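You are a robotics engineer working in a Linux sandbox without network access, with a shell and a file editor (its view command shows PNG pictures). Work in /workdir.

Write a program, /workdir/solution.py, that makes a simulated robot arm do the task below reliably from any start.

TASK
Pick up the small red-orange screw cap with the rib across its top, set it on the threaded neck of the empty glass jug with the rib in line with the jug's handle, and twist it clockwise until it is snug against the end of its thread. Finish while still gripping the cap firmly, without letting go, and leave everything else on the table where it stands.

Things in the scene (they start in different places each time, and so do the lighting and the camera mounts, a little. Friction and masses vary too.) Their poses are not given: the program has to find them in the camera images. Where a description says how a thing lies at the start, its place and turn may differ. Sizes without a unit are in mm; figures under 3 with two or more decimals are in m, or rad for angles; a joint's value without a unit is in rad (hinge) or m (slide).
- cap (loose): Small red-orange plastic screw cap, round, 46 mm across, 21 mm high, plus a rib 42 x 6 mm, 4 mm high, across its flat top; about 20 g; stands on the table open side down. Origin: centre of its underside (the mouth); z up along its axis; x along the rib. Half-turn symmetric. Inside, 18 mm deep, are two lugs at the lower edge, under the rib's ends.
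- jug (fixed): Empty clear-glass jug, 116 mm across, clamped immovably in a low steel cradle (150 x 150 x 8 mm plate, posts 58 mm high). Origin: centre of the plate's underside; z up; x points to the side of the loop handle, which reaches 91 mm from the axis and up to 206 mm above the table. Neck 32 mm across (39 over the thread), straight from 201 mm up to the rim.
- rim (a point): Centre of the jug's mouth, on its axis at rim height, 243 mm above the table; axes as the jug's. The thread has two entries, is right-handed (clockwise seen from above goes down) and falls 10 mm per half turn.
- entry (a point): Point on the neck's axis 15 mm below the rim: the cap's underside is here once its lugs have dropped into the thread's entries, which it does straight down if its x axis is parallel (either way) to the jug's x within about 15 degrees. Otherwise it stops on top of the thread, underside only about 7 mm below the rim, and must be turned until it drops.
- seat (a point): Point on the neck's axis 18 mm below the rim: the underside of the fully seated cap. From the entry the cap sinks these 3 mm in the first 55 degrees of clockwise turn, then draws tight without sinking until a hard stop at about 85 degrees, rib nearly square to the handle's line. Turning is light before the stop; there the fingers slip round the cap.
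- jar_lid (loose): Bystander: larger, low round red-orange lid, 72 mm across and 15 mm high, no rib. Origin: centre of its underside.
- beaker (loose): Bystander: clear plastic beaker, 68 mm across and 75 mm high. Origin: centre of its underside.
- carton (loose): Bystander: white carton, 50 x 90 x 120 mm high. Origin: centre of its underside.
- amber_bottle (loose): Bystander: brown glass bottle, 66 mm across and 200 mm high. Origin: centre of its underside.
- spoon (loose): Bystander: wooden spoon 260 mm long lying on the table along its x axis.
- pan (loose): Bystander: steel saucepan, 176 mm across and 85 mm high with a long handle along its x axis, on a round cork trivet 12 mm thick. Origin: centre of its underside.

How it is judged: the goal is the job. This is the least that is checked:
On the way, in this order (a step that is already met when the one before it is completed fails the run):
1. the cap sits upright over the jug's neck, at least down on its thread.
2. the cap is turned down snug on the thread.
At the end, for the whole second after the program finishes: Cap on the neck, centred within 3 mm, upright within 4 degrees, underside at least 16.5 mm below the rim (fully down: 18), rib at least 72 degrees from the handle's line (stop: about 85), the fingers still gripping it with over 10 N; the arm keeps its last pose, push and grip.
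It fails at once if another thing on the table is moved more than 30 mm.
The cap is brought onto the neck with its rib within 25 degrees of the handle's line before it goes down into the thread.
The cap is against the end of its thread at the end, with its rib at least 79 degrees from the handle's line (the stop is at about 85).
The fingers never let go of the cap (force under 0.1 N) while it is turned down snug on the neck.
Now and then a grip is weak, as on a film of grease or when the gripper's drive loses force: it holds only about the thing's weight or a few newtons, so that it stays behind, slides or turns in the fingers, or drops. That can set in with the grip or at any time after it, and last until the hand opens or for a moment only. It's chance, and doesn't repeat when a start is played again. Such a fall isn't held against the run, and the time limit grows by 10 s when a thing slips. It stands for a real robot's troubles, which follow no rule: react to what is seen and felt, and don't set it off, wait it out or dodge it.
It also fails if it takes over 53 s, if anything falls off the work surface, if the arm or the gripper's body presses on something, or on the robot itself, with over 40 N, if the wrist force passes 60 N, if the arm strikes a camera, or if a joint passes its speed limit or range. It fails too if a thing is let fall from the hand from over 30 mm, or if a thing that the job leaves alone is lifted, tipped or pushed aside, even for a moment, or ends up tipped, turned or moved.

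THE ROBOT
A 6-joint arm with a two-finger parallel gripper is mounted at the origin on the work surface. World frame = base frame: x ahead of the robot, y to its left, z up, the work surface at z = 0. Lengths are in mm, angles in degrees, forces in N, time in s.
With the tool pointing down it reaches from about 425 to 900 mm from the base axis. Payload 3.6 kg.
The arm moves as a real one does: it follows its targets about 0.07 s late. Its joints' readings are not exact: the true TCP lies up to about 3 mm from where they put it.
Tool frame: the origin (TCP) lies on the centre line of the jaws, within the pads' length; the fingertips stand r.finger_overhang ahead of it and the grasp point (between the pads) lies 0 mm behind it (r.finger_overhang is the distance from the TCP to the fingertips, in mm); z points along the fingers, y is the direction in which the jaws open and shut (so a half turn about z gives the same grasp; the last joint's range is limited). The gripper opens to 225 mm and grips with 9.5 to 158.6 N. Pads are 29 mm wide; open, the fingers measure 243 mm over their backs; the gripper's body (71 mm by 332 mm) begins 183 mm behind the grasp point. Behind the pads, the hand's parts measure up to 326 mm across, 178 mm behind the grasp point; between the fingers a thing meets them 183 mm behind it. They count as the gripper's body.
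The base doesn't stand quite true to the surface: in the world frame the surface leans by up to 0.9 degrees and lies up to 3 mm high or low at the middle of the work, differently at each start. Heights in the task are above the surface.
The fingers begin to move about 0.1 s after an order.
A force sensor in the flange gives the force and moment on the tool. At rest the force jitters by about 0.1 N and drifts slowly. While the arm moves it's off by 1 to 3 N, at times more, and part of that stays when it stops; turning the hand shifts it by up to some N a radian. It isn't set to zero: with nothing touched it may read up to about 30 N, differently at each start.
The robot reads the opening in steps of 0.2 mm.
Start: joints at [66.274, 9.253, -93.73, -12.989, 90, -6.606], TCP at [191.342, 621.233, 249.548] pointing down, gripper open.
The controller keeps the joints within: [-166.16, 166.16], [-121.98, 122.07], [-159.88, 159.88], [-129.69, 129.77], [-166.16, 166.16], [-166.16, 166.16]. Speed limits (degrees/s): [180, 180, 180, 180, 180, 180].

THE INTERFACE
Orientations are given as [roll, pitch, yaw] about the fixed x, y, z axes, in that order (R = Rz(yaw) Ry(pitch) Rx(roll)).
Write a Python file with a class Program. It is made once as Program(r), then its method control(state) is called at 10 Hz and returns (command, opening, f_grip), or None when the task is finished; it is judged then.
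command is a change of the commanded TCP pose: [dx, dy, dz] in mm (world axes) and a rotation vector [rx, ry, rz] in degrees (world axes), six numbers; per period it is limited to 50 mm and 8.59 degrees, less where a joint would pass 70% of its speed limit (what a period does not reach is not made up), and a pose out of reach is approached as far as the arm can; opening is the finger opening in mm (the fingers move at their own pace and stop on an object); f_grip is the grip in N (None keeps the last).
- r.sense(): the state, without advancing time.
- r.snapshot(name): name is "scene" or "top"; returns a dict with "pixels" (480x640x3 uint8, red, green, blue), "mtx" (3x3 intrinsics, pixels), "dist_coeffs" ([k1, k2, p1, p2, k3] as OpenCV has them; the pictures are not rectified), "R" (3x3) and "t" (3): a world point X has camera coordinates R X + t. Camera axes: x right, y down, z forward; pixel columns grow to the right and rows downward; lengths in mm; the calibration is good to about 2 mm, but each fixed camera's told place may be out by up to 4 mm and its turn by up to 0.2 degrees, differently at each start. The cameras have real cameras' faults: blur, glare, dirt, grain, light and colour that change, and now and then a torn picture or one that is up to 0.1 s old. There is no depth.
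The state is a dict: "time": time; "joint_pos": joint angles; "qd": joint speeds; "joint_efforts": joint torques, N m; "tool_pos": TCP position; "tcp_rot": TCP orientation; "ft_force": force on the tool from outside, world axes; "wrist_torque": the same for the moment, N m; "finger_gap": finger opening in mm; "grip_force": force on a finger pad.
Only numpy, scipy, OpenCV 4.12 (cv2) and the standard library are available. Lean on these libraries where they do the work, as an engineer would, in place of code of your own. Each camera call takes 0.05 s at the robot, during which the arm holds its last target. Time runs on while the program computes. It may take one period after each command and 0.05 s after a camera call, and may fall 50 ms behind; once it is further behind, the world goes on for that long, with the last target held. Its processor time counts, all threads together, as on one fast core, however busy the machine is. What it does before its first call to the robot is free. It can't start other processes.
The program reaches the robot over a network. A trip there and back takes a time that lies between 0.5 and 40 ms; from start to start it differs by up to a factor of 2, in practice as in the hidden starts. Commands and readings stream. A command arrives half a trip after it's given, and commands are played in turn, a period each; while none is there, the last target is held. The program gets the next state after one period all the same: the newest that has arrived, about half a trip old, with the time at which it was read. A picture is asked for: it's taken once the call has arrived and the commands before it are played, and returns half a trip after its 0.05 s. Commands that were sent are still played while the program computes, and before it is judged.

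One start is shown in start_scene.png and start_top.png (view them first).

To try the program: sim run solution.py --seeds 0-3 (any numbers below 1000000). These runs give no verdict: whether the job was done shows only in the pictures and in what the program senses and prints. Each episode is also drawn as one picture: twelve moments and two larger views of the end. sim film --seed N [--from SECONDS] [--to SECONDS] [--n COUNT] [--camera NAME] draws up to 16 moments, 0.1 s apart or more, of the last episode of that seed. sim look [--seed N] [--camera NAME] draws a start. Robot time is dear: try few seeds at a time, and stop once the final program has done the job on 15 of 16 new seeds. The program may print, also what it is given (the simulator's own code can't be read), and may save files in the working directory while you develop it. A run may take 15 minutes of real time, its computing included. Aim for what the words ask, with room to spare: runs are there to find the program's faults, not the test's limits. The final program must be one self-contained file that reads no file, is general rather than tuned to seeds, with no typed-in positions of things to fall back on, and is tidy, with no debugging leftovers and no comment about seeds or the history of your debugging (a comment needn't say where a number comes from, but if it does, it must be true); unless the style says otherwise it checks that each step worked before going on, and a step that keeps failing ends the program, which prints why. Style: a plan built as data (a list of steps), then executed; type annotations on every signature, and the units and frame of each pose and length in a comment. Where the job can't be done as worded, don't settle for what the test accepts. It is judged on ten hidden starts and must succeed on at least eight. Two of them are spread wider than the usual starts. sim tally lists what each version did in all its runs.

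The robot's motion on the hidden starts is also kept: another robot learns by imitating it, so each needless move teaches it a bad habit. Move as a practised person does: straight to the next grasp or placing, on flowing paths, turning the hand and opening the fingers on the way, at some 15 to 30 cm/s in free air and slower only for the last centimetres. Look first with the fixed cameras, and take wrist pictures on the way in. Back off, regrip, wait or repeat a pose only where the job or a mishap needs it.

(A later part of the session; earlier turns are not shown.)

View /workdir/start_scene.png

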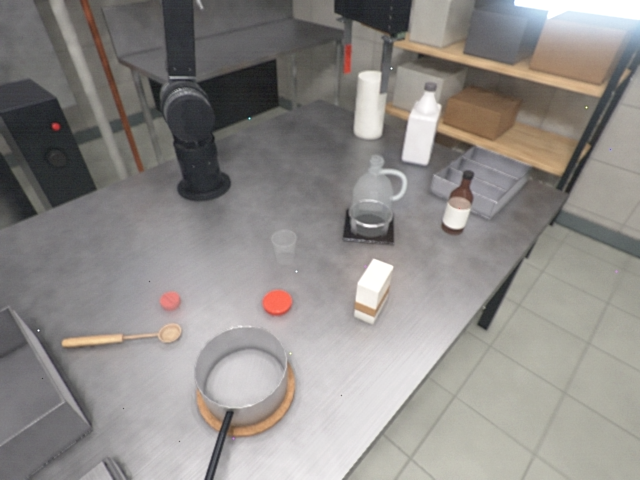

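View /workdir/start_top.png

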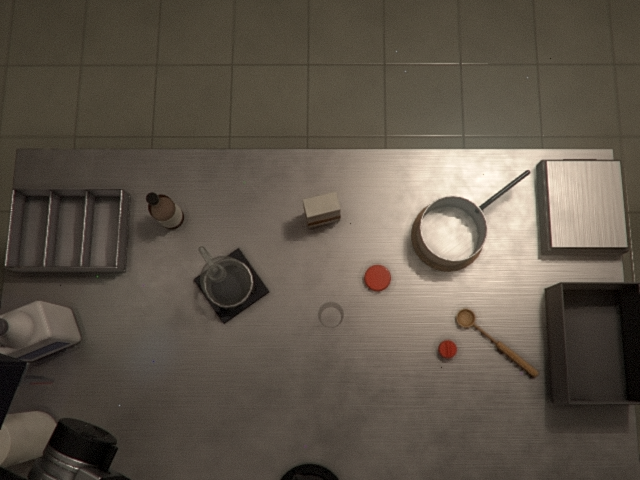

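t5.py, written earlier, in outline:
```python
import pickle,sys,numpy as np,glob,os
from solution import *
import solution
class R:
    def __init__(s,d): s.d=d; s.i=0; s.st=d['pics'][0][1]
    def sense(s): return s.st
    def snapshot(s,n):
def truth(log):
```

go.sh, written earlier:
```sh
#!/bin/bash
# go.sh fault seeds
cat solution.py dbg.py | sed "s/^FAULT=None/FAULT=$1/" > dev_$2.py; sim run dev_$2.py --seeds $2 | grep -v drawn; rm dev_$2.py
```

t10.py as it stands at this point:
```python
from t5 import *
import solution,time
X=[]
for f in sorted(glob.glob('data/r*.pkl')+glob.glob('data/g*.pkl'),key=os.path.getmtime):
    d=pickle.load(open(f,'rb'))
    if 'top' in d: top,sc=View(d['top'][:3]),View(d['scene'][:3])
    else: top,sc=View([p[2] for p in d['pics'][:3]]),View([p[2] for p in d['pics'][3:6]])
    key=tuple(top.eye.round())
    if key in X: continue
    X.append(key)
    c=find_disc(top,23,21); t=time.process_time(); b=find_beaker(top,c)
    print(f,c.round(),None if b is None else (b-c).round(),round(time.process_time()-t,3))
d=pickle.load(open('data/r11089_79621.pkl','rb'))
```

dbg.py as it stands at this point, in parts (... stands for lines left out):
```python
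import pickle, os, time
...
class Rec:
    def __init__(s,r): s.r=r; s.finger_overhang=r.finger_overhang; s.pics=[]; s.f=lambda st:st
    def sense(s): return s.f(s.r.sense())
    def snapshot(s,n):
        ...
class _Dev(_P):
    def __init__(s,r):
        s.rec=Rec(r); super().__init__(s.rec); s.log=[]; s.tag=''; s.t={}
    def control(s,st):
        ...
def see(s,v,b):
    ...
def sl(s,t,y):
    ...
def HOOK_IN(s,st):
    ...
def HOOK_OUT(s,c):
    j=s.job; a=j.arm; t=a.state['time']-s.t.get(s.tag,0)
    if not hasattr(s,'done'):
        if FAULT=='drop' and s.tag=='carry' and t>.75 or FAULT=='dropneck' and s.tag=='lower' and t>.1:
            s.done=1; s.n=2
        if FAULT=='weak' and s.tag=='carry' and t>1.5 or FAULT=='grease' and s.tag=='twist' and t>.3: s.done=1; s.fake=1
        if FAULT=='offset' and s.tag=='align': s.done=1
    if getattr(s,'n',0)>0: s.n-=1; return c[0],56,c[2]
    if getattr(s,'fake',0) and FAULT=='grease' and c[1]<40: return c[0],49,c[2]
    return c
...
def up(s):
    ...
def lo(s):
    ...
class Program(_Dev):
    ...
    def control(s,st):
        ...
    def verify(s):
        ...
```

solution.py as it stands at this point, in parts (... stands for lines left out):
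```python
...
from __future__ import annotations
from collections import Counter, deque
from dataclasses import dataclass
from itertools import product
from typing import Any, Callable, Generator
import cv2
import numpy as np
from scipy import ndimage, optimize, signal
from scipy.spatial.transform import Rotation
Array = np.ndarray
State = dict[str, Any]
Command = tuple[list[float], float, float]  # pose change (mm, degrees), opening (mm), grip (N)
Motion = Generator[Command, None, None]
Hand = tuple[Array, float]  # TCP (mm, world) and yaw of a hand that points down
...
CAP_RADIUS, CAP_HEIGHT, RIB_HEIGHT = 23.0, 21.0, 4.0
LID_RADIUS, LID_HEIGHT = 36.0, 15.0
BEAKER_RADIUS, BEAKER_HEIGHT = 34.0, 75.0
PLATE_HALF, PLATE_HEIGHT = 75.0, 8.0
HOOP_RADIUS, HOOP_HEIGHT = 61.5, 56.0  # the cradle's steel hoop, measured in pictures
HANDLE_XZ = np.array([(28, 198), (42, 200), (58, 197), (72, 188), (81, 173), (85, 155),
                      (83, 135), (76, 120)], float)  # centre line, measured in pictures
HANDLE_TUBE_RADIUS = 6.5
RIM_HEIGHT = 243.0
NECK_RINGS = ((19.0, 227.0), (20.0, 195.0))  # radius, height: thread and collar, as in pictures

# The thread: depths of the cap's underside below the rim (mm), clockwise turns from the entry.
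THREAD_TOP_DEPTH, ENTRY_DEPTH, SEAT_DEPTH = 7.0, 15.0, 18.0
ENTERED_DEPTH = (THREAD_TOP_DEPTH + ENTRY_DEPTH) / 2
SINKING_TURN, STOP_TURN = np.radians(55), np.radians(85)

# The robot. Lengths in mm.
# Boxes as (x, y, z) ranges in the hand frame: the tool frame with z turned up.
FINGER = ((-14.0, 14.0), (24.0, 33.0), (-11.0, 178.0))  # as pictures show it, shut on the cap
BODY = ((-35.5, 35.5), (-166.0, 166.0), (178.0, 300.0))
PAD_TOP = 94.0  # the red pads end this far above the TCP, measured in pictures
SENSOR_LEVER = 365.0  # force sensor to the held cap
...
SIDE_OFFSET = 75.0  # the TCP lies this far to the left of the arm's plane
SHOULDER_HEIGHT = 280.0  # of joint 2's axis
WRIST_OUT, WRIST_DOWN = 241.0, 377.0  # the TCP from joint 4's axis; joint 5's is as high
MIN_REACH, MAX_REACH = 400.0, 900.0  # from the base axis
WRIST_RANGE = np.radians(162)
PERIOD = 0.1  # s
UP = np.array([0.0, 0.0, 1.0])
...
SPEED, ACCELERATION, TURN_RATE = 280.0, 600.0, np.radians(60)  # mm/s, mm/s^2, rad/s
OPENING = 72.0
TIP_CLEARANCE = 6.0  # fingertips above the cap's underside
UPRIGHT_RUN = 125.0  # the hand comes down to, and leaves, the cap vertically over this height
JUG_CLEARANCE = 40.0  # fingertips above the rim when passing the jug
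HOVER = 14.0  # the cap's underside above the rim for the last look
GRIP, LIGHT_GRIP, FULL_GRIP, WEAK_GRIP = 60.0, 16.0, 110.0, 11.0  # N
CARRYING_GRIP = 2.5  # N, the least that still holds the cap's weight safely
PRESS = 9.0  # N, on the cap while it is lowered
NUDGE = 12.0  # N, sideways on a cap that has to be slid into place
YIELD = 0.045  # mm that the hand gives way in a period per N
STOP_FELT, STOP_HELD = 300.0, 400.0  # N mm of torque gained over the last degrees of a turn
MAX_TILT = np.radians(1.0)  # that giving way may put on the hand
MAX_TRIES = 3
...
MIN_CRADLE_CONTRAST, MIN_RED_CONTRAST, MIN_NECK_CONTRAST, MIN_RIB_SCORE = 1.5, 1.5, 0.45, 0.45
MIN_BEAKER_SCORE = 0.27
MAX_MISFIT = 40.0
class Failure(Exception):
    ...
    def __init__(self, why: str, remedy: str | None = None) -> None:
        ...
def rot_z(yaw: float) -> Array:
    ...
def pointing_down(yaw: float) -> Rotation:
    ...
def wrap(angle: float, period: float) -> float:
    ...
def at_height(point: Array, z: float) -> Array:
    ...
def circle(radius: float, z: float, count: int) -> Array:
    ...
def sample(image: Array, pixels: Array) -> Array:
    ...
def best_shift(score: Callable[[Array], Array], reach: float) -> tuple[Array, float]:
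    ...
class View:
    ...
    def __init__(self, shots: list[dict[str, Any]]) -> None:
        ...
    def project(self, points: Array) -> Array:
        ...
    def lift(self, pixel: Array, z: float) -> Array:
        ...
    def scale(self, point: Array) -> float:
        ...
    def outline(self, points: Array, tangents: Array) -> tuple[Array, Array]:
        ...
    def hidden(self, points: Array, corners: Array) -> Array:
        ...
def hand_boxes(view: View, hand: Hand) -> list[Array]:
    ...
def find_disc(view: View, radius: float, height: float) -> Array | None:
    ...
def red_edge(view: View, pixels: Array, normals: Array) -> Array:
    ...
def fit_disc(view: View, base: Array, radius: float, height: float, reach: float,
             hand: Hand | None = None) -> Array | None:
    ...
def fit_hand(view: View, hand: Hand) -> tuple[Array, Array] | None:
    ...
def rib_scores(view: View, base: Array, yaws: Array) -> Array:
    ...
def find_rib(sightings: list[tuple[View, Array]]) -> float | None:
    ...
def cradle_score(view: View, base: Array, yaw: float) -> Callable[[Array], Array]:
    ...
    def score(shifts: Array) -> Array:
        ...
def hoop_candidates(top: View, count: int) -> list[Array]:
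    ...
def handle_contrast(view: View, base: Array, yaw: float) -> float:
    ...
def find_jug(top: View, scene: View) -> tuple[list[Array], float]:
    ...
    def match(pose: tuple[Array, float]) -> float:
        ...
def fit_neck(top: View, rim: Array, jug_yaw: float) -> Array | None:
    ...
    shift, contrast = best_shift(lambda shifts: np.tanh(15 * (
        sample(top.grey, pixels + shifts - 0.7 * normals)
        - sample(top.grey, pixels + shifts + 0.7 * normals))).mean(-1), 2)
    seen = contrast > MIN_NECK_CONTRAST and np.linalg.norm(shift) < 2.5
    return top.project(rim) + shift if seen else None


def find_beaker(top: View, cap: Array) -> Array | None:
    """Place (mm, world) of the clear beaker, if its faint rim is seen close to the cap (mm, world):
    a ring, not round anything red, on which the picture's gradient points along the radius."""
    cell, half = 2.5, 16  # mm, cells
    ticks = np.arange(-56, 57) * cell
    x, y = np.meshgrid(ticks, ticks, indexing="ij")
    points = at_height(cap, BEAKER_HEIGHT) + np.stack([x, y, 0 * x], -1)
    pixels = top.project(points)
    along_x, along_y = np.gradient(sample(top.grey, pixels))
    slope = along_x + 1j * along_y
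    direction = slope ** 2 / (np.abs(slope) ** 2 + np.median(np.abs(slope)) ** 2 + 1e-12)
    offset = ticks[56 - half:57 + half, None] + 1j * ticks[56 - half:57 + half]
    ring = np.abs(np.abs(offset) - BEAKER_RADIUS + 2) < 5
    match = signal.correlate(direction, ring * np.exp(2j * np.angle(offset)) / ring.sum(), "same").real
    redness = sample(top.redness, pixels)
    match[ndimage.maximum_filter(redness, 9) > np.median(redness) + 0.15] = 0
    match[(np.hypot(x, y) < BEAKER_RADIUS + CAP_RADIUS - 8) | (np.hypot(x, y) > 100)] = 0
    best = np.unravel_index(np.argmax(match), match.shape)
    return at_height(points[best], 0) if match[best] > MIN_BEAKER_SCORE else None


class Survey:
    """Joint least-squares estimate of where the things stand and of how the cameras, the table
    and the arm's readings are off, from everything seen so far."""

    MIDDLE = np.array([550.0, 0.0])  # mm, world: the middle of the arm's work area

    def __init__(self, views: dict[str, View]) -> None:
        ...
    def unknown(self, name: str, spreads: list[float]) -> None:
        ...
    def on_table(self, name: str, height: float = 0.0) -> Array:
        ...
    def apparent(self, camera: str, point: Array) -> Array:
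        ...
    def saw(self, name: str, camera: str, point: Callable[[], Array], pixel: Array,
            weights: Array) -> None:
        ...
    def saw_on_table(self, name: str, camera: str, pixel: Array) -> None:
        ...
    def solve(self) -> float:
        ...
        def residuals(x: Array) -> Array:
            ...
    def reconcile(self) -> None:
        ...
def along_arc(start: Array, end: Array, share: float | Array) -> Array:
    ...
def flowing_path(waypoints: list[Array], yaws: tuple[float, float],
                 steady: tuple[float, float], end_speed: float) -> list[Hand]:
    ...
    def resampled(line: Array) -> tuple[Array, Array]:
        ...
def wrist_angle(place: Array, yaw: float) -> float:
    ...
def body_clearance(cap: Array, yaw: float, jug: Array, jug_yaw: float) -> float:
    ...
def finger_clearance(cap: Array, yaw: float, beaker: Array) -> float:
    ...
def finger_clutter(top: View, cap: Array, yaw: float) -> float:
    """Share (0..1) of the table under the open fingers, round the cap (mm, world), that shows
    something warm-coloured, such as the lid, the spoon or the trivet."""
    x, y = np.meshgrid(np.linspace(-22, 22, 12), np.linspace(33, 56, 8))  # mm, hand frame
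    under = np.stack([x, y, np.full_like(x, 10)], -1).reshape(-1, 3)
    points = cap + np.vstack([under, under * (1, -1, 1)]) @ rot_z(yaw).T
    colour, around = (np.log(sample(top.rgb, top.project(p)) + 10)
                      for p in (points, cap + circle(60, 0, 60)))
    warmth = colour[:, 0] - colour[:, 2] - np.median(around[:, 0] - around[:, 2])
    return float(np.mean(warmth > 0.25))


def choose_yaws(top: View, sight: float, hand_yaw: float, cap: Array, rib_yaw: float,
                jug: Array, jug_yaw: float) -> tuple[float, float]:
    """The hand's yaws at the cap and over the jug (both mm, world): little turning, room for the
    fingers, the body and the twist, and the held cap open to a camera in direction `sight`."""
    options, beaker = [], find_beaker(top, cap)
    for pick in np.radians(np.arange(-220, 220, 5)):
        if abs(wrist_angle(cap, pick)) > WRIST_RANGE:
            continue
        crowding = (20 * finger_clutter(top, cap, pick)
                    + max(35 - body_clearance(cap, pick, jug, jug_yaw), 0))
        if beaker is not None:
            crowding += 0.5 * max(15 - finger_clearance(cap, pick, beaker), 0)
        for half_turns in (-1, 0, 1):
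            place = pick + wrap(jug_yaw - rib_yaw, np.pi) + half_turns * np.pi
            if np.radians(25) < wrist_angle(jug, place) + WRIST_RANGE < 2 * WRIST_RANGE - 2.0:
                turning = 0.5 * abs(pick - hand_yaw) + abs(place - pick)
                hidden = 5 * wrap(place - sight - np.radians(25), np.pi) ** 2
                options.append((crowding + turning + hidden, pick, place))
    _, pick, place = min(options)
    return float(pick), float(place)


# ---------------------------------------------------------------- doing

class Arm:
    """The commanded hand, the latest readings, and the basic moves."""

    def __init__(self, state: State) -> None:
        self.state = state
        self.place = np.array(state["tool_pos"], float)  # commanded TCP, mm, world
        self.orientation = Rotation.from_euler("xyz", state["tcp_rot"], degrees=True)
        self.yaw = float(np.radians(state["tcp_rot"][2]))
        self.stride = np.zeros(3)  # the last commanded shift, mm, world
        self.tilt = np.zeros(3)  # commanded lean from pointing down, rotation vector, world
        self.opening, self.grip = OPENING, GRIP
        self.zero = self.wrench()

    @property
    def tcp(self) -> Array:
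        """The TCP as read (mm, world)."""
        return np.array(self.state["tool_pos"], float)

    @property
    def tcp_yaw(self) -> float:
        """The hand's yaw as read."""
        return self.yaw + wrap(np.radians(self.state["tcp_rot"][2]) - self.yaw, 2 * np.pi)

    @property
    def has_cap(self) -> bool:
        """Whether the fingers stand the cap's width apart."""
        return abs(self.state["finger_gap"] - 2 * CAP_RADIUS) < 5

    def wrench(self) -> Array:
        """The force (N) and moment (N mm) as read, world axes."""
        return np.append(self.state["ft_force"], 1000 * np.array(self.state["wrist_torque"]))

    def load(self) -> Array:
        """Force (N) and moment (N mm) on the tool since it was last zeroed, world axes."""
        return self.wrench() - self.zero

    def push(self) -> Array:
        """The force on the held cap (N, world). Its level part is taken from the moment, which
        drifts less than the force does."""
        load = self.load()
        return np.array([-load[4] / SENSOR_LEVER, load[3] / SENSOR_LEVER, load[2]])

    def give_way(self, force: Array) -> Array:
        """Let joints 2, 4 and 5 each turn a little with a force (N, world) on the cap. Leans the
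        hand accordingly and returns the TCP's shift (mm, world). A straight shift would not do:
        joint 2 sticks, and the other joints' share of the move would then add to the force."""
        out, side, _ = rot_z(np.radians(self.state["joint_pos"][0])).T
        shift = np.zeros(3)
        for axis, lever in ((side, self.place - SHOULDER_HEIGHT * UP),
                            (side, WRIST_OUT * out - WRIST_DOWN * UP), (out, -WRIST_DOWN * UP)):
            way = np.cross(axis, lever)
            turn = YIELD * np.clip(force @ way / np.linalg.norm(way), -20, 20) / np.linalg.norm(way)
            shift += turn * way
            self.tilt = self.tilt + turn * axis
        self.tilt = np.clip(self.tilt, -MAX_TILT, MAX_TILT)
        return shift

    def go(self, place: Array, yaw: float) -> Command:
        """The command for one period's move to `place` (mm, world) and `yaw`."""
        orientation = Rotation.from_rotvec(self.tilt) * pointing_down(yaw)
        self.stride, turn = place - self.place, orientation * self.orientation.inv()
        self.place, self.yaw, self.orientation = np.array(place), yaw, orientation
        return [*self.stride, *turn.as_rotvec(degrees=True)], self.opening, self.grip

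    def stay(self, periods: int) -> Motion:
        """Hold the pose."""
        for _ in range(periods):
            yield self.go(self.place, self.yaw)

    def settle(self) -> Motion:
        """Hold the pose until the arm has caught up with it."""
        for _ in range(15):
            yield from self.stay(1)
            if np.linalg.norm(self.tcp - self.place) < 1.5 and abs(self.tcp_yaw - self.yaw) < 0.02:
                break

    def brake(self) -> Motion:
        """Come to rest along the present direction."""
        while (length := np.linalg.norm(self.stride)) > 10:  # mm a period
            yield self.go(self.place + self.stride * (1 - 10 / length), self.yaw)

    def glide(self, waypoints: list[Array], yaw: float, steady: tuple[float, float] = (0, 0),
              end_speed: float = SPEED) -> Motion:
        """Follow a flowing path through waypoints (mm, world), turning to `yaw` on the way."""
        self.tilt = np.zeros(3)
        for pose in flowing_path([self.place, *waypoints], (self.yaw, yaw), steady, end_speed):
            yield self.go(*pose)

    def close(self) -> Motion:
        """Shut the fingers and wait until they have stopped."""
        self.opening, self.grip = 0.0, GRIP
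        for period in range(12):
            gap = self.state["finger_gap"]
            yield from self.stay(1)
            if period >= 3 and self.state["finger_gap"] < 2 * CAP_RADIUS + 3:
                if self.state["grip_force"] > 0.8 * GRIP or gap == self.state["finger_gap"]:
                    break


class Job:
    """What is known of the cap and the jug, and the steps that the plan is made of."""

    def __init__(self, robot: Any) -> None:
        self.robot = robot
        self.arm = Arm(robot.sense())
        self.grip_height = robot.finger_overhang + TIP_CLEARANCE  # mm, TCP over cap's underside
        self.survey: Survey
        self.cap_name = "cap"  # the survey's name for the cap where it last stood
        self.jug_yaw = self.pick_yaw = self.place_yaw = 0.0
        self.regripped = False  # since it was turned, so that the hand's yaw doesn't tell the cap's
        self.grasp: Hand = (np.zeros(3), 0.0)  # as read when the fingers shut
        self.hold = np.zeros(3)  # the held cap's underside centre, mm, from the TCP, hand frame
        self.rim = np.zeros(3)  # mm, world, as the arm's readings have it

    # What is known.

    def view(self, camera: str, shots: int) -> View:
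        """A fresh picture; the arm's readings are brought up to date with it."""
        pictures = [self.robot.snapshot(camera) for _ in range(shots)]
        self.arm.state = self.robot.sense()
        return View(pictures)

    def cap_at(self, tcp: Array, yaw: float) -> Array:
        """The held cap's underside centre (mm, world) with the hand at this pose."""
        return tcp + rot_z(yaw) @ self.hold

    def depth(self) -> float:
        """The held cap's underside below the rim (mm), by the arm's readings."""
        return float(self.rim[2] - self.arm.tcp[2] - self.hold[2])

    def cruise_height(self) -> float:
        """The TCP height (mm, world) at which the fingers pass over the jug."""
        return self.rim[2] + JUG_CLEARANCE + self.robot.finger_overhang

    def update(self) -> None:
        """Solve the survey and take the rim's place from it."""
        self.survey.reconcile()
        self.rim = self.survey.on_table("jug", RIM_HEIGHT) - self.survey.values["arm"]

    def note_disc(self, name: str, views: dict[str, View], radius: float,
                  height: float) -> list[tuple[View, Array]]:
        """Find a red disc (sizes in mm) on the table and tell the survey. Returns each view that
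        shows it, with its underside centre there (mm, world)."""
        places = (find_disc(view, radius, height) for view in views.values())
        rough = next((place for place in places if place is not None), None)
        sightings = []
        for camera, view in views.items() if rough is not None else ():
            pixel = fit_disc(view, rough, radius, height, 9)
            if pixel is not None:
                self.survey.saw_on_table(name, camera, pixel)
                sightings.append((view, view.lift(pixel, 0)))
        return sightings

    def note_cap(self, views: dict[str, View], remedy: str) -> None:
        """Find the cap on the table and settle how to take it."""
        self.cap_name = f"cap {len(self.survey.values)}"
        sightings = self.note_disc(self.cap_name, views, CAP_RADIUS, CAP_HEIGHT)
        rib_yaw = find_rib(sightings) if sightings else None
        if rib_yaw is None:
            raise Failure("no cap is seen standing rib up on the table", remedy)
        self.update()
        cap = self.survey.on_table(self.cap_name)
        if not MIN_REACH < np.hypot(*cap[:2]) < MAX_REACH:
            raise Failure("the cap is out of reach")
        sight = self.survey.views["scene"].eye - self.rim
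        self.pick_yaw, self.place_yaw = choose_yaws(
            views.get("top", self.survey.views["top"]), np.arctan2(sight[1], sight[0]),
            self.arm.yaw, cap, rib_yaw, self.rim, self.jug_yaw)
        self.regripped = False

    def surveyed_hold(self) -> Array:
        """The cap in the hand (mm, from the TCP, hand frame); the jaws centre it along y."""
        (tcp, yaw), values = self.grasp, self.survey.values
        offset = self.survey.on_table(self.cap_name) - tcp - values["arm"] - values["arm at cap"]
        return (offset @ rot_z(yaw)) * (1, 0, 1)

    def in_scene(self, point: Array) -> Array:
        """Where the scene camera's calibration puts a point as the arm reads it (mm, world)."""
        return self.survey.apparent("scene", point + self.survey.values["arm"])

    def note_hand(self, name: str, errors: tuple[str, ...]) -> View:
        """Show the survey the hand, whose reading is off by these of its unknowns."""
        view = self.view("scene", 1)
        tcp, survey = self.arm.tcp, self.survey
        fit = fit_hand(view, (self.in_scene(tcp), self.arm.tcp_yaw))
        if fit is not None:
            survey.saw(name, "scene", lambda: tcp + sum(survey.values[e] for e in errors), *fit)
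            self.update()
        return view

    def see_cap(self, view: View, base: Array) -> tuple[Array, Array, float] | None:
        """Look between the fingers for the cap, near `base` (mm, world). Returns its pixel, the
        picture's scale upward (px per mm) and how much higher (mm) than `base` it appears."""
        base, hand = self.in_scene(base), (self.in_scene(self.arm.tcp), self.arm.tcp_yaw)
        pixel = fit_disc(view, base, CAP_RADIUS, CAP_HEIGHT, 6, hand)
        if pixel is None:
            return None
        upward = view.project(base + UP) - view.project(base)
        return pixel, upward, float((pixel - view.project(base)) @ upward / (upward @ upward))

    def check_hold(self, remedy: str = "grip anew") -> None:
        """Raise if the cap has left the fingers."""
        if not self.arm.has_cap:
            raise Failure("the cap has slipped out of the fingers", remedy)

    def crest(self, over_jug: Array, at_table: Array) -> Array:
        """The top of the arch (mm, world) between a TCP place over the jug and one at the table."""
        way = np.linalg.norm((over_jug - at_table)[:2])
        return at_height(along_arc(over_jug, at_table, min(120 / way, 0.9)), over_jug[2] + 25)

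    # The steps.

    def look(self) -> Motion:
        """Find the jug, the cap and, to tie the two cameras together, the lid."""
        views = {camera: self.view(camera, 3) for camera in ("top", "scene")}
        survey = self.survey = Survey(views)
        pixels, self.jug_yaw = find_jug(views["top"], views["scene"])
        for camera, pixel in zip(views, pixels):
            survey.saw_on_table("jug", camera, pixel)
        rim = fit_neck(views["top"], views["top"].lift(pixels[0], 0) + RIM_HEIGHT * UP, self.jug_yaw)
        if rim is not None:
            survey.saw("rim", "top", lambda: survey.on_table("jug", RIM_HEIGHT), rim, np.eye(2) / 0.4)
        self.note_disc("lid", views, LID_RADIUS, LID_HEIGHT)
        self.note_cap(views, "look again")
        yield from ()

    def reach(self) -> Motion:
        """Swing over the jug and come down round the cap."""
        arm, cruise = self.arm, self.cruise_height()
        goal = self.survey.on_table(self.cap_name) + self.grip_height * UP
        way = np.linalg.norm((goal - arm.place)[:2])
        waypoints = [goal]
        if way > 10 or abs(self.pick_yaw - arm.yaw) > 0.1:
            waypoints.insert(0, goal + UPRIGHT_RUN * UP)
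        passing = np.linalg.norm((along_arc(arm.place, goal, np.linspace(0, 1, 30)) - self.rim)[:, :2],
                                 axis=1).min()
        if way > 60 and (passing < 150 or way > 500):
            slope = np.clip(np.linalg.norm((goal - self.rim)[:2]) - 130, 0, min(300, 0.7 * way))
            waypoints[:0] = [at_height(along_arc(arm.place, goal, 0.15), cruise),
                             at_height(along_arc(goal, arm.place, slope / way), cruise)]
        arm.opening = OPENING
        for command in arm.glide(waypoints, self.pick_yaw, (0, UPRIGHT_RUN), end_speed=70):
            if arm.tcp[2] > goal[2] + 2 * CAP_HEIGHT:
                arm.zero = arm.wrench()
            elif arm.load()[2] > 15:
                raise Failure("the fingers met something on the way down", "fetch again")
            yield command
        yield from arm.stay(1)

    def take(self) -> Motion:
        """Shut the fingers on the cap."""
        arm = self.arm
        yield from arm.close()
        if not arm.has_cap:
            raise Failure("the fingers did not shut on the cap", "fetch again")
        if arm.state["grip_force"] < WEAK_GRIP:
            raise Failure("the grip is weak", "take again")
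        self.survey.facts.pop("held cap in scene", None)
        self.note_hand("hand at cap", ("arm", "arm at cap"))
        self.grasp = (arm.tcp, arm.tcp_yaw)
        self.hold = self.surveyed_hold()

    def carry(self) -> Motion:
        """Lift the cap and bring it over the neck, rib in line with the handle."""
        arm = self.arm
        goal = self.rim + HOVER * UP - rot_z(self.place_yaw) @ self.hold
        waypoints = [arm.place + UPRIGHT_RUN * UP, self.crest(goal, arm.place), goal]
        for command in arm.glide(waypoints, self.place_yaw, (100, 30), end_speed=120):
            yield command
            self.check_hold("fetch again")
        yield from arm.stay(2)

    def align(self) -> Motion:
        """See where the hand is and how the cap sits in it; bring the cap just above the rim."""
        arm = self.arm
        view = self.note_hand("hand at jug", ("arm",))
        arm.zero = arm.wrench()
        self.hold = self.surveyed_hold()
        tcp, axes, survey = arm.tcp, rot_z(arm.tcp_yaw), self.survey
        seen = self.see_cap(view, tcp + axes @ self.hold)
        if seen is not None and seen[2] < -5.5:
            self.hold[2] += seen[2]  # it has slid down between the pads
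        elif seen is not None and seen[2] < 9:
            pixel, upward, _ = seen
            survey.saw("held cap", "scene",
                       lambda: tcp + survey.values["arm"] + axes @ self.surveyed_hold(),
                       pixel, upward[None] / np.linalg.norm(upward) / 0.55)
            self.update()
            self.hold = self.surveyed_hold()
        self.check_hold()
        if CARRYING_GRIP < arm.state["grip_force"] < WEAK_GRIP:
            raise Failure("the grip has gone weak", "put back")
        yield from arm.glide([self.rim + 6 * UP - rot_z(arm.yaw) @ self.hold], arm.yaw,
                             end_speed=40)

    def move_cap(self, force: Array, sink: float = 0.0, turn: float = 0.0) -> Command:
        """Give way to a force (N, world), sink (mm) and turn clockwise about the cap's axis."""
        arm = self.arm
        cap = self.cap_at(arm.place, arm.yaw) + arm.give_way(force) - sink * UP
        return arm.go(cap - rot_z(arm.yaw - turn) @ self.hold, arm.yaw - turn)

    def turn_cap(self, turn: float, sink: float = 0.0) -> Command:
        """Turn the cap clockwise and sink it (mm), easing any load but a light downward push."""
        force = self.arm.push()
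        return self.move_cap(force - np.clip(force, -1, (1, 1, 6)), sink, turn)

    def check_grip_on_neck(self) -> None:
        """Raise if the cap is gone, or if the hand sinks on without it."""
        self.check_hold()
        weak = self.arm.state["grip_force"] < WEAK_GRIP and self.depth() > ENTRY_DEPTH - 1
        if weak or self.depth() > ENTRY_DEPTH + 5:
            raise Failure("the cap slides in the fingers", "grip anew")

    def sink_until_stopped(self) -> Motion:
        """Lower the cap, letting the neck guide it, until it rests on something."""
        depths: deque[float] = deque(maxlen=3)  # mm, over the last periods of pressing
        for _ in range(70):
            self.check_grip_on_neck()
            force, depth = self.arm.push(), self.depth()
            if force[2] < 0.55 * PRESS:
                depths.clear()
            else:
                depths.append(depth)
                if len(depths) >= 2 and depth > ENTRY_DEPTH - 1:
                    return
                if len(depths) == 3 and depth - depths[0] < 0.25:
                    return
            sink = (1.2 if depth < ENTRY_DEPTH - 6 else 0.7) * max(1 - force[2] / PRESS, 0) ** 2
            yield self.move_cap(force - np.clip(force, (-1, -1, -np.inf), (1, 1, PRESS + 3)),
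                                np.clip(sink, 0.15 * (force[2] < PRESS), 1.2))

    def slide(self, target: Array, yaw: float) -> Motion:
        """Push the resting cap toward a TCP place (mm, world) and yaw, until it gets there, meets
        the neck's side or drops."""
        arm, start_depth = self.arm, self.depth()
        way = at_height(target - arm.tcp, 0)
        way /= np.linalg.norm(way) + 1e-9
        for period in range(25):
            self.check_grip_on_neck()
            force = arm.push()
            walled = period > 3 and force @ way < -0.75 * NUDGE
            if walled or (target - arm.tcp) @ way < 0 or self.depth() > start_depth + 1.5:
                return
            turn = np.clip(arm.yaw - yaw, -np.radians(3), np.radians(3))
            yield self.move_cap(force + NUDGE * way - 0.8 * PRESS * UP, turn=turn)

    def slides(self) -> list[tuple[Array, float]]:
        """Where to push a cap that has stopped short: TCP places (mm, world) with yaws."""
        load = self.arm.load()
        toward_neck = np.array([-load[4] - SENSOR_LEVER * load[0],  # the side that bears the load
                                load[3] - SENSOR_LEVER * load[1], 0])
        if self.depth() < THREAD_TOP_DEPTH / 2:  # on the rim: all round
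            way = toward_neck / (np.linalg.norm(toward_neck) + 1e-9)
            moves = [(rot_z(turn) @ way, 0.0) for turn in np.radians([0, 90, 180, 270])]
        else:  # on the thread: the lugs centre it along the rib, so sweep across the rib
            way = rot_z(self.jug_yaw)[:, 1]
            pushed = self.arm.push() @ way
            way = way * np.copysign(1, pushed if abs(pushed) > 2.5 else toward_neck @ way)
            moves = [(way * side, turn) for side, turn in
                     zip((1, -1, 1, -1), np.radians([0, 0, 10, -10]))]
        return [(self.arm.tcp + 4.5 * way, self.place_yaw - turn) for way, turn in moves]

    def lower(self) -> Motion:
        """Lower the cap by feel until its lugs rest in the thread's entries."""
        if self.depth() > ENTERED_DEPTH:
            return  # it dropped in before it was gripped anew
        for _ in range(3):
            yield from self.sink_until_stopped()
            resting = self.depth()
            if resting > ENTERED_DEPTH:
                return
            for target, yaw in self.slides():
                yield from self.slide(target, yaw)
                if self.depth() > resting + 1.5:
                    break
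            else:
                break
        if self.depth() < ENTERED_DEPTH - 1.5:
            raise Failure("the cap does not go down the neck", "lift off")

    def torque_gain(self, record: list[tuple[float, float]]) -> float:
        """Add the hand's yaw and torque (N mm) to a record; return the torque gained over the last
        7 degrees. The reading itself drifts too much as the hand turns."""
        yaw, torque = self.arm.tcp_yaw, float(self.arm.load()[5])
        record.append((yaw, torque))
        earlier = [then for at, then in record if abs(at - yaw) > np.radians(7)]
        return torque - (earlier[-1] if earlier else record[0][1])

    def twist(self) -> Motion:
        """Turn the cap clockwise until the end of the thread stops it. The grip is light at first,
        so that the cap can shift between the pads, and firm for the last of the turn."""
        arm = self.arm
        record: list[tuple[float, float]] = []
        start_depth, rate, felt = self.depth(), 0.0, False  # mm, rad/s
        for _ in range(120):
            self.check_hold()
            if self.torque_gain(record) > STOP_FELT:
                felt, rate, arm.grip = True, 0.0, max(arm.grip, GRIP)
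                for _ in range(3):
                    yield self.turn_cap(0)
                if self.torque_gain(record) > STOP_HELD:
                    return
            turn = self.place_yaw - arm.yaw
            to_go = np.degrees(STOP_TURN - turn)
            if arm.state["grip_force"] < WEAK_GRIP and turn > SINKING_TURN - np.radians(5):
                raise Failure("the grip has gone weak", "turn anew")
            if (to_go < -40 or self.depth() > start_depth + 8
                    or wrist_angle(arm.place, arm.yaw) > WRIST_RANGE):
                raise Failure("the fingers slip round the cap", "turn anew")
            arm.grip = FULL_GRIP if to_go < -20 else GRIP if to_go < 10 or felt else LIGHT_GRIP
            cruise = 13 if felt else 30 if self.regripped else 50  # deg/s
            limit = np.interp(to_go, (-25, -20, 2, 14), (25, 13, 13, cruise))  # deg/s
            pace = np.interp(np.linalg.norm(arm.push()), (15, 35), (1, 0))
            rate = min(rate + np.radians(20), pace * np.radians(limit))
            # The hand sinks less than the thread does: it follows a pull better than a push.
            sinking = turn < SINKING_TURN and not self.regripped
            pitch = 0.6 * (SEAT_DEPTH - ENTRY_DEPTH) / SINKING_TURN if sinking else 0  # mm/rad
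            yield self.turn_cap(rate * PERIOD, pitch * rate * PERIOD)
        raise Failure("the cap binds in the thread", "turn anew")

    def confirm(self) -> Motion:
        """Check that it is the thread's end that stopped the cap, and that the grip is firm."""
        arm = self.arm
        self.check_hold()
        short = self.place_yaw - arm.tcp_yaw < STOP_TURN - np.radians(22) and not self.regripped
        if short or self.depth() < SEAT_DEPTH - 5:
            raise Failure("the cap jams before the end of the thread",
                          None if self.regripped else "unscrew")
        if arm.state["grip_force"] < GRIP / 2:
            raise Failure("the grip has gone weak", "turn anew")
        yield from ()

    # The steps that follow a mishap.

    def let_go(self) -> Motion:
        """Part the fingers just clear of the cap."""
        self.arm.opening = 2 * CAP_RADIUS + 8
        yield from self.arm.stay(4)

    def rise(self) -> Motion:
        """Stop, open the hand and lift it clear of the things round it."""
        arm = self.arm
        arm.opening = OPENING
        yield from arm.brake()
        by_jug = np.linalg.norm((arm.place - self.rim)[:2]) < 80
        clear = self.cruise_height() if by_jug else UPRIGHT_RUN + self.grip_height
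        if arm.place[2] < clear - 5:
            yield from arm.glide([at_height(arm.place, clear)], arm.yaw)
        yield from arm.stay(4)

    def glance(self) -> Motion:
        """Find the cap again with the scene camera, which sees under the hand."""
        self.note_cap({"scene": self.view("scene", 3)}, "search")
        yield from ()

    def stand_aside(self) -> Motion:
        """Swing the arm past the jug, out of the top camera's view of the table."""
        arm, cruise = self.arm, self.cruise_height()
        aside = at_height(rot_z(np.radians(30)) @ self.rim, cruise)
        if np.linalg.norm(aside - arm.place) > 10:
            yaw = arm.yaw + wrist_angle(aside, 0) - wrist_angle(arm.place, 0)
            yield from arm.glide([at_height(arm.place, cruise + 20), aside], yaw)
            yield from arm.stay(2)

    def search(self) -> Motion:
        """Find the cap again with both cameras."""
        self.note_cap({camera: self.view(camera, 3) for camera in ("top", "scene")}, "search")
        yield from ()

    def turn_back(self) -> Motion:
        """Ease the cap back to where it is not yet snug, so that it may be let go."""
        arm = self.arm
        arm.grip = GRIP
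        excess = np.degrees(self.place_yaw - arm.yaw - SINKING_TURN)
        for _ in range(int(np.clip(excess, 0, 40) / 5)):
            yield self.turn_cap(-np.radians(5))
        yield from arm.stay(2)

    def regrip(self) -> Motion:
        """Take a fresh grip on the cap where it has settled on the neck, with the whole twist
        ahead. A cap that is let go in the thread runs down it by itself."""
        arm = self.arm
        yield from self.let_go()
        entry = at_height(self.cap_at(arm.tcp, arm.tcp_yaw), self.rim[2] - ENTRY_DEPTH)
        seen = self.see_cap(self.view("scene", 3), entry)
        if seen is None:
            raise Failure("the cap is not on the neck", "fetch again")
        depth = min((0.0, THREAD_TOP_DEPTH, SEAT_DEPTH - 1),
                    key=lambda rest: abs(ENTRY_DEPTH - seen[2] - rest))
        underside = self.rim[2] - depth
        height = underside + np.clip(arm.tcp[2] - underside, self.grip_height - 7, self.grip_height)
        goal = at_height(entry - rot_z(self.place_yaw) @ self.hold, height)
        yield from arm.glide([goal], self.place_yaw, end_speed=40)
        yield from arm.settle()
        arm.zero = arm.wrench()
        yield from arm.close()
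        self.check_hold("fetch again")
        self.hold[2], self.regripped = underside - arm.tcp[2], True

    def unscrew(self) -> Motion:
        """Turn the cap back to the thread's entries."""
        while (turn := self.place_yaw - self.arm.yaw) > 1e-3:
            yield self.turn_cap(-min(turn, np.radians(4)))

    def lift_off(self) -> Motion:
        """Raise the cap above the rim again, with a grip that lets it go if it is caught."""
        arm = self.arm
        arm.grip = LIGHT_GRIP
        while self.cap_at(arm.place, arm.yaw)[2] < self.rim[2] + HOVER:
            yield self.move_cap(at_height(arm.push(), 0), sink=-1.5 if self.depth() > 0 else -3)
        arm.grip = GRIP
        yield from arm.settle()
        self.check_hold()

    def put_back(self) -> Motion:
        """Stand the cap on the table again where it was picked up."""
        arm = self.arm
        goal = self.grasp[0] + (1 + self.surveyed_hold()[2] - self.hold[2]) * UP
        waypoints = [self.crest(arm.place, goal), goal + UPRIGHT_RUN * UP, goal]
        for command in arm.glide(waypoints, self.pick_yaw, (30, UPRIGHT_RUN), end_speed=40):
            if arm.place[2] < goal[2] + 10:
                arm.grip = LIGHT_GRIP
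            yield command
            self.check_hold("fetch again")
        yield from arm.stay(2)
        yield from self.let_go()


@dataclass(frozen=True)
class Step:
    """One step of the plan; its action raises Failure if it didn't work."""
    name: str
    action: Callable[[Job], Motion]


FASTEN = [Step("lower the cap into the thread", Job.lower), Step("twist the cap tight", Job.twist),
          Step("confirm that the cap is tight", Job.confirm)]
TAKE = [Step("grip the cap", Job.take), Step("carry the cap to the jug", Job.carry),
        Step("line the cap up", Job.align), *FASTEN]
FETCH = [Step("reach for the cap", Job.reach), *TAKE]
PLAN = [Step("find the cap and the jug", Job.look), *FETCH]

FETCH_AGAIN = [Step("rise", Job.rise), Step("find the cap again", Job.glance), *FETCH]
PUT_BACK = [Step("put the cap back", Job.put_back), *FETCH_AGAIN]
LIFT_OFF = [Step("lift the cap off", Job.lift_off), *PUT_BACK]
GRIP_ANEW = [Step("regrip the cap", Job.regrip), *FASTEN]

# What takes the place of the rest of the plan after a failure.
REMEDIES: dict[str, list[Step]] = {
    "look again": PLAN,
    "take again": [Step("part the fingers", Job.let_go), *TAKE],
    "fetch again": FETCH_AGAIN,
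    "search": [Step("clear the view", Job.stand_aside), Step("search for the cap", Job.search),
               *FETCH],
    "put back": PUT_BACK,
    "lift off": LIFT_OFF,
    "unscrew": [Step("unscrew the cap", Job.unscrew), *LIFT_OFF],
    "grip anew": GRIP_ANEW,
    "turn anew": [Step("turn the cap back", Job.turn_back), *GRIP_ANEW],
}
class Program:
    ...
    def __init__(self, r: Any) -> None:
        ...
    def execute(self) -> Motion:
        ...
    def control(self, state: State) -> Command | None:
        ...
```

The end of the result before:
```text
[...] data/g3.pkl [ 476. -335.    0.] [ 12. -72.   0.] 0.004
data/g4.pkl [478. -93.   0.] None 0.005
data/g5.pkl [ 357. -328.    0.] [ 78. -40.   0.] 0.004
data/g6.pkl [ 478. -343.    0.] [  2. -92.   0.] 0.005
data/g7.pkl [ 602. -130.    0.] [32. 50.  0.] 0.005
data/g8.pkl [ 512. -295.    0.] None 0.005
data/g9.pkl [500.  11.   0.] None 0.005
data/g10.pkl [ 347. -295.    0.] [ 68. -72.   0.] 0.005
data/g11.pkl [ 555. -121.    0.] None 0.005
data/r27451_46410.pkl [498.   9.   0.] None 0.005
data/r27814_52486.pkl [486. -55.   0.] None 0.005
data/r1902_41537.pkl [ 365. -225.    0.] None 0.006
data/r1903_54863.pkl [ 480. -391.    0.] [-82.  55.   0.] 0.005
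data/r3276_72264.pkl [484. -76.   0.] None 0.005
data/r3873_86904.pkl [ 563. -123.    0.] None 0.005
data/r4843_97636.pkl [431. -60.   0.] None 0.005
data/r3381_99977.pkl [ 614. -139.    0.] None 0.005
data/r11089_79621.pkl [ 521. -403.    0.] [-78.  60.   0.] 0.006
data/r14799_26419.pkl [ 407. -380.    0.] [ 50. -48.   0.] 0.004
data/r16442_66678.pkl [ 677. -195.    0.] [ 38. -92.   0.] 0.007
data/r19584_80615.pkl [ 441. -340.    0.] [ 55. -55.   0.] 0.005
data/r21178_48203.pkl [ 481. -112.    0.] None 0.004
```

```bash
cd /workdir && cat > e1.py <<'EOF'
exec(open('ed.py').read())
rep('def find_beaker(','class Survey:','''def warm(colours: Array) -> Array:
    """Which of these colours (... x 3) are much redder than most, as plastic, wood and cork are."""
    warmth = np.log((colours[..., 0] + 10) / (colours[..., 2] + 10))
    return warmth > np.median(warmth) + 0.25


def find_beaker(top: View, cap: Array) -> Array | None:
    """Place (mm, world) of the clear beaker, if its faint rim is seen close to the cap (mm, world):
    a colourless ring on which the picture's gradient points along the radius."""
    ticks = np.arange(-140, 141, 2.5)  # mm
    offset = ticks[:, None] + 1j * ticks  # from the cap: x + iy
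    points = at_height(cap, BEAKER_HEIGHT) + np.stack([offset.real, offset.imag, 0 * offset.real], -1)
    pixels = top.project(points)
    along_x, along_y = np.gradient(sample(top.grey, pixels))
    slope = along_x + 1j * along_y
    direction = slope ** 2 / (np.abs(slope) ** 2 + np.median(np.abs(slope)) ** 2 + 1e-12)
    direction[ndimage.maximum_filter(warm(sample(top.rgb, pixels)), 7)] = 0
    ring = np.abs(np.abs(offset) - BEAKER_RADIUS + 2) < 5
    match = signal.correlate(direction, ring * np.exp(2j * np.angle(offset)), "same").real / ring.sum()
    match[(np.abs(offset) < BEAKER_RADIUS + CAP_RADIUS - 8) | (np.abs(offset) > 100)] = 0
    best = np.unravel_index(np.argmax(match), match.shape)
    return at_height(points[best], 0) if match[best] > MIN_BEAKER_SCORE else None


''')
rep('''    colour, around = (np.log''','def choose_yaws','''    table = cap + circle(110, 0, 3 * len(points))
    return float(warm(sample(top.rgb, top.project(np.vstack([points, table]))))[:len(points)].mean())


''')
EOF
cp solution.py old/s_ctx2.py; python3 e1.py; python3 t10.py; cat > t11.py <<'EOF'
from t5 import *
import importlib.util,sys
sp=importlib.util.spec_from_file_location('o','old/s_ctx2.py'); o=importlib.util.module_from_spec(sp); sys.modules['o']=o; sp.loader.exec_module(o)
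X=[]
for f in sorted(glob.glob('data/r*.pkl')+glob.glob('data/g*.pkl'),key=os.path.getmtime):
    d=pickle.load(open(f,'rb'))
    if 'top' in d: top=View(d['top'][:3])
    else: top=View([p[2] for p in d['pics'][:3]])
    key=tuple(top.eye.round())
    if key in X: continue
    X.append(key)
    c=find_disc(top,23,21)
    print(f,[int(100*finger_clutter(top,c,y)) for y in np.radians(range(0,180,30))],[int(100*o.finger_clutter(top,c,y)) for y in np.radians(range(0,180,30))])
EOF
python3 t11.py
```

```text
data/g0.pkl [ 417. -232.    0.] None 0.007
data/g1.pkl [483. -47.   0.] None 0.007
data/g2.pkl [ 615. -111.    0.] None 0.006
data/g3.pkl [ 476. -335.    0.] None 0.006
data/g4.pkl [478. -93.   0.] None 0.006
data/g5.pkl [ 357. -328.    0.] None 0.006
data/g6.pkl [ 478. -343.    0.] None 0.006
data/g7.pkl [ 602. -130.    0.] None 0.006
data/g8.pkl [ 512. -295.    0.] None 0.006
data/g9.pkl [500.  11.   0.] None 0.006
data/g10.pkl [ 347. -295.    0.] None 0.006
data/g11.pkl [ 555. -121.    0.] None 0.006
data/r27451_46410.pkl [498.   9.   0.] None 0.006
data/r27814_52486.pkl [486. -55.   0.] None 0.006
data/r1902_41537.pkl [ 365. -225.    0.] None 0.007
data/r1903_54863.pkl [ 480. -391.    0.] None 0.005
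data/r3276_72264.pkl [484. -76.   0.] None 0.006
data/r3873_86904.pkl [ 563. -123.    0.] None 0.008
data/r4843_97636.pkl [431. -60.   0.] None 0.007
data/r3381_99977.pkl [ 614. -139.    0.] None 0.006
data/r11089_79621.pkl [ 521. -403.    0.] None 0.006
data/r14799_26419.pkl [ 407. -380.    0.] None 0.007
data/r16442_66678.pkl [ 677. -195.    0.] None 0.006
data/r19584_80615.pkl [ 441. -340.    0.] None 0.008
data/r21178_48203.pkl [ 481. -112.    0.] None 0.008
data/g0.pkl [0, 0, 0, 0, 0, 0] [0, 0, 0, 0, 0, 0]
data/g1.pkl [0, 0, 0, 0, 0, 0] [0, 0, 0, 0, 0, 0]
data/g2.pkl [0, 0, 0, 0, 0, 0] [0, 0, 0, 0, 0, 0]
data/g3.pkl [1, 1, 0, 0, 0, 0] [1, 1, 0, 0, 0, 0]
data/g4.pkl [0, 0, 0, 0, 0, 0] [0, 0, 0, 0, 0, 0]
data/g5.pkl [0, 0, 0, 0, 0, 0] [0, 0, 0, 0, 0, 0]
data/g6.pkl [0, 0, 0, 0, 0, 0] [0, 0, 0, 0, 0, 0]
data/g7.pkl [0, 0, 0, 0, 0, 0] [0, 0, 0, 0, 0, 0]
data/g8.pkl [0, 0, 0, 0, 0, 0] [0, 0, 0, 0, 0, 0]
data/g9.pkl [0, 0, 0, 0, 0, 0] [0, 0, 0, 0, 0, 0]
data/g10.pkl [0, 0, 0, 0, 0, 0] [0, 0, 0, 0, 0, 0]
data/g11.pkl [0, 0, 0, 0, 0, 0] [0, 0, 0, 0, 0, 0]
data/r27451_46410.pkl [0, 0, 0, 0, 0, 0] [0, 0, 0, 0, 0, 0]
data/r27814_52486.pkl [0, 0, 0, 0, 0, 0] [0, 0, 0, 0, 0, 0]
data/r1902_41537.pkl [0, 0, 0, 0, 0, 0] [0, 0, 0, 0, 0, 0]
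data/r1903_54863.pkl [0, 0, 0, 0, 0, 0] [0, 0, 0, 0, 0, 0]
data/r3276_72264.pkl [0, 0, 0, 0, 0, 0] [0, 0, 0, 0, 0, 0]
data/r3873_86904.pkl [0, 0, 0, 0, 0, 0] [0, 0, 0, 0, 0, 0]
data/r4843_97636.pkl [0, 0, 0, 0, 0, 0] [0, 0, 0, 0, 0, 0]
data/r3381_99977.pkl [0, 0, 0, 0, 0, 0] [0, 0, 0, 0, 0, 0]
data/r11089_79621.pkl [0, 0, 0, 0, 0, 0] [0, 0, 0, 0, 0, 0]
data/r14799_26419.pkl [0, 1, 1, 0, 0, 0] [0, 2, 1, 0, 0, 0]
data/r16442_66678.pkl [5, 5, 0, 0, 0, 0] [5, 5, 0, 0, 0, 0]
data/r19584_80615.pkl [0, 0, 0, 0, 0, 0] [0, 0, 0, 0, 0, 0]
data/r21178_48203.pkl [0, 0, 0, 0, 0, 0] [0, 0, 0, 0, 0, 0]
```

```bash
cd /workdir && cat > e1.py <<'EOF'
exec(open('ed.py').read())
rep('''SINKING_TURN, STOP''','''THREAD_PLAY = 3.2  # mm: pushed from side to side, a cap in the thread moves less than this
SINKING_TURN, STOP''')
rep('''        for _ in range(3):
            yield from self.sink_until_stopped()''','''        if self.depth() < ENTERED_DEPTH - 1.5''','''        for _ in range(3):
            yield from self.sink_until_stopped()
            resting, ends = self.depth(), []  # mm; TCP places where the slides ended
            if resting > ENTERED_DEPTH:
                return
            for target, yaw in self.slides():
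                yield from self.slide(target, yaw)
                if self.depth() > resting + 1.5:
                    break
                ends.append(self.arm.tcp[:2])
                tight = len(ends) == 2 and np.linalg.norm(ends[1] - ends[0]) < THREAD_PLAY
                if tight and resting > THREAD_TOP_DEPTH:  # it is in, and deeper than was thought
                    self.hold[2] += self.depth() - ENTRY_DEPTH
                    return
            else:
                break
''')
rep('self.depth() < SEAT_DEPTH - 5:','self.depth() < SEAT_DEPTH - 6:')
rep('''        self.arm.opening = 2 * CAP_RADIUS + 8
        yield from self.arm.stay(4)
''','''        arm = self.arm
        arm.opening = 2 * CAP_RADIUS + 14
        for period in range(15):
            yield from arm.stay(1)
            if period >= 2 and arm.state["finger_gap"] > arm.opening - 4:
                break
''')
rep('''        """Ease the cap back to where it is not yet snug, so that it may be let go."""
        arm = self.arm
        arm.grip = GRIP
''','''        """Ease the cap back to where it is not yet snug, so that it may be let go. A cap that is
        let go in the thread runs down it by itself."""
        arm = self.arm
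        arm.grip, self.resting_depth = GRIP, SEAT_DEPTH - 1
''')
rep('    def regrip(','    def unscrew(','''    def look_at_neck(self) -> Motion:
        """See whether a cap that was let go rests on the rim, on the thread or in it."""
        entry = at_height(self.rim, self.rim[2] - ENTRY_DEPTH)
        seen = self.see_cap(self.view("scene", 3), entry)
        if seen is None:
            raise Failure("the cap is not on the neck", "fetch again")
        self.resting_depth = min((0.0, THREAD_TOP_DEPTH, SEAT_DEPTH - 1),
                                 key=lambda rest: abs(ENTRY_DEPTH - seen[2] - rest))
        yield from ()

    def regrip(self) -> Motion:
        """Take a fresh grip on the cap where it rests on the neck, with the whole twist ahead.
        The fingers shut lightly while the hand gives way, since the cap can't move to meet them."""
        arm = self.arm
        underside = self.rim[2] - self.resting_depth
        height = underside + np.clip(arm.tcp[2] - underside, self.grip_height - 7, self.grip_height)
        goal = self.cap_at(arm.tcp, arm.tcp_yaw) - rot_z(self.place_yaw) @ self.hold
        yield from arm.glide([at_height(goal, height)], self.place_yaw, end_speed=40)
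        yield from arm.settle()
        arm.zero, arm.opening, arm.grip = arm.wrench(), 0.0, LIGHT_GRIP
        for period in range(20):
            yield self.turn_cap(0)
            if period >= 4 and arm.has_cap and np.linalg.norm(arm.push()[:2]) < 6:
                break
        self.check_hold("fetch again")
        arm.grip, self.regripped = GRIP, True
        self.hold[2] = underside - arm.tcp[2]

''')
rep('''        self.rim = np.zeros(3)  # mm, world, as the arm's readings have it
''','''        self.rim = np.zeros(3)  # mm, world, as the arm's readings have it
        self.resting_depth = 0.0  # mm, rim to the underside of a cap that was let go on the neck
''')
rep('''GRIP_ANEW = [Step("regrip the cap", Job.regrip), *FASTEN]''','''LET_GO = Step("part the fingers", Job.let_go)
REGRIP = [Step("regrip the cap", Job.regrip), *FASTEN]''')
rep('[Step("part the fingers", Job.let_go), *TAKE]','[LET_GO, *TAKE]')
rep('"grip anew": GRIP_ANEW,','"grip anew": [LET_GO, Step("see the cap on the neck", Job.look_at_neck), *REGRIP],')
rep('Job.turn_back), *GRIP_ANEW]','Job.turn_back), LET_GO, *REGRIP]')
rep('''        entry = at_height(self.rim, self.rim[2] - ENTRY_DEPTH)
        seen = self.see_cap(self.view("scene", 3), entry)''','''        seen = self.see_cap(self.view("scene", 3), self.rim - ENTRY_DEPTH * UP)''')
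EOF
python3 e1.py
python3 - <<'EOF'
s=open('/workdir/dbg.py').read()
s=s.replace("super().__init__(s.rec); s.log=[]","super().__init__(s.rec); s.rec.f=lambda st:HOOK_IN(s,st); s.log=[]")
open('/workdir/dbg.py','w').write(s)
EOF
cat > t12.py <<'EOF'
from t5 import *
for f in ['data/g0.pkl','data/g1.pkl','data/g4.pkl','data/g6.pkl']:
    d=pickle.load(open(f,'rb')); top=View(d['top'][:3]); o=[]
    for x in range(380,700,60):
      for y in range(-380,0,60):
        b=find_beaker(top,np.array([x,y,0.]))
        if b is not None: o.append(tuple(int(v) for v in (b[:2]/5).round()*5))
    print(f,Counter(o))
EOF
python3 t12.py; ./go.sh "'dropneck'" 24-24; ./go.sh "'weak'" 27-27;  ./go.sh "'grease'" 23-23
```

```text
data/g0.pkl Counter({(420, -230): 8, (615, -160): 6, (650, 5): 2, (635, 60): 2, (745, -340): 2, (410, -220): 1, (570, 20): 1, (660, -50): 1, (745, -335): 1, (660, 0): 1})
data/g1.pkl Counter({(480, -290): 8, (470, -50): 6, (450, -385): 2, (475, -290): 2, (480, -50): 2, (760, -30): 2, (465, -45): 1, (470, -60): 1, (720, -370): 1, (710, -360): 1, (725, -360): 1, (725, -370): 1, (750, -330): 1})
data/g4.pkl Counter({(440, -280): 8, (465, -100): 7, (730, -380): 2, (770, -45): 2, (440, -270): 1, (470, -345): 1, (480, -90): 1, (720, -380): 1, (730, -325): 1})
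data/g6.pkl Counter({(465, -330): 5, (490, -45): 5, (720, -400): 2, (660, -360): 1, (735, -345): 1, (730, -345): 1})
seed 24: stopped at 19.37 s: the force at the wrist passed 60 N (19.37 s, 0.3 s of it while the program computed)
  peaks (forces smoothed over 0.04 s; joint_speed as a share of its limit): {'wrist_N': 60.43, 'joint_speed': 0.41}
  printed:
      rise 0.4
    line the cap up: the grip has gone weak; next: put back.
      rise 0.6
    lower: the cap has slipped out of the fingers; next: grip anew.
      rise 3.2
      19.3 lower: cap-rim [ 0.7  1.3 -7. ] turn 0.0 load [ -1.   3.  11. 861.  61. -25.] grip 15 tilt [ 0.  -0.1]
1 run
seed 27: ran (38.61 s, 0.23 s of it while the program computed)
  peaks (forces smoothed over 0.04 s; joint_speed as a share of its limit): {'wrist_N': 28.74, 'joint_speed': 0.43}
  printed:
      rise 0.9
    line the cap up: the grip has gone weak; next: put back.
      rise 11.3
      slide 19.3-21.8 depth -0.4->-0.1 [-3.4 -3. ] [-0.9 -3. ]
      slide 21.8-24.3 depth -0.1->-0.6 [ 3.9 -0.4] [ 3.8 -5.7]
      slide 24.3-25.0 depth -0.6->1.0 [ 0.6 11.6] [0.3 0.7]
      slide 25.0-25.7 depth 1.0->1.2 [-6.1 11.4] [0.1 0.1]
      slide 25.9-26.7 depth 1.2->3.4 [-1.4 -4.3] [-1.2 -2.2]
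      29.4 twist: cap-rim [  1.6 -14.7 -14.8] turn -0.0 load [   -7.    -4.    11. -1390.  2724.  -106.] grip 60 tilt [-1.  -0.1]
    The cap is tight on the jug.
      33.0 end: cap-rim [-11.2 -17.5 -17.9] turn 83.2 load [  -6.    4.    5.  679. 1882.  748.] grip 60 tilt [-0.9  0.7]
      file 25185_88040 yaws [-16.  50. -37.] hold [  9.3   0.  -14.1] {'reach': 12.9, 'take': 14.4, 'carry': 14.8, 'put_back': 8.0, 'rise': 11.5, 'align': 17.7, 'lower': 18.4, 'twist': 29.4, 'end': 33.0}
      after 1 s [  -5.    5.    5.  699. 1665.  730.] 59.98066098063191
      FINAL RIB 86.0 None
1 run
seed 23: ran (31.79 s, 0.38 s of it while the program computed)
  peaks (forces smoothed over 0.04 s; joint_speed as a share of its limit): {'wrist_N': 17.6, 'joint_speed': 0.38}
  printed:
      rise 6.2
      slide 11.5-13.1 depth 7.1->6.7 [-0.   4.5] [0.4 2.1]
      slide 13.1-14.5 depth 6.7->8.4 [-0.4 -6.6] [ 0.4 -3.2]
      slide 14.5-14.7 depth 8.4->10.2 [-0.8  5.6] [-0.8 -1.7]
      16.0 twist: cap-rim [ -0.2  -1.9 -15.1] turn 5.8 load [  -2.   -1.   10. -204.  470.  -37.] grip 60 tilt [-0.2 -0.1]
    twist the cap tight: the fingers slip round the cap; next: turn anew.
      24.5 twist: cap-rim [  1.1  -1.6 -17. ] turn 0.0 load [   -4.    -4.     7. -1483.  1098.   -16.] grip 16 tilt [-0.4  0.3]
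    The cap is tight on the jug.
      26.1 end: cap-rim [ -0.5  -3.7 -17.1] turn 37.2 load [   -3.    -2.     8. -1188.    75.   545.] grip 60 tilt [-0.5  0. ]
      file 27027_49861 yaws [-35.  25. -28.] hold [  2.4   0.  -15.7] {'reach': 0.0, 'take': 5.7, 'carry': 6.1, 'align': 9.2, 'lower': 9.8, 'twist': 24.5, 'turn_back': 20.1, 'let_go': 21.1, 'regrip': 21.4, 'end': 26.1}
      after 1 s [   -9.    -4.    10. -1586.  1993.   528.] 60.000466523360956
      FINAL RIB 86.0 86.0
1 run
```

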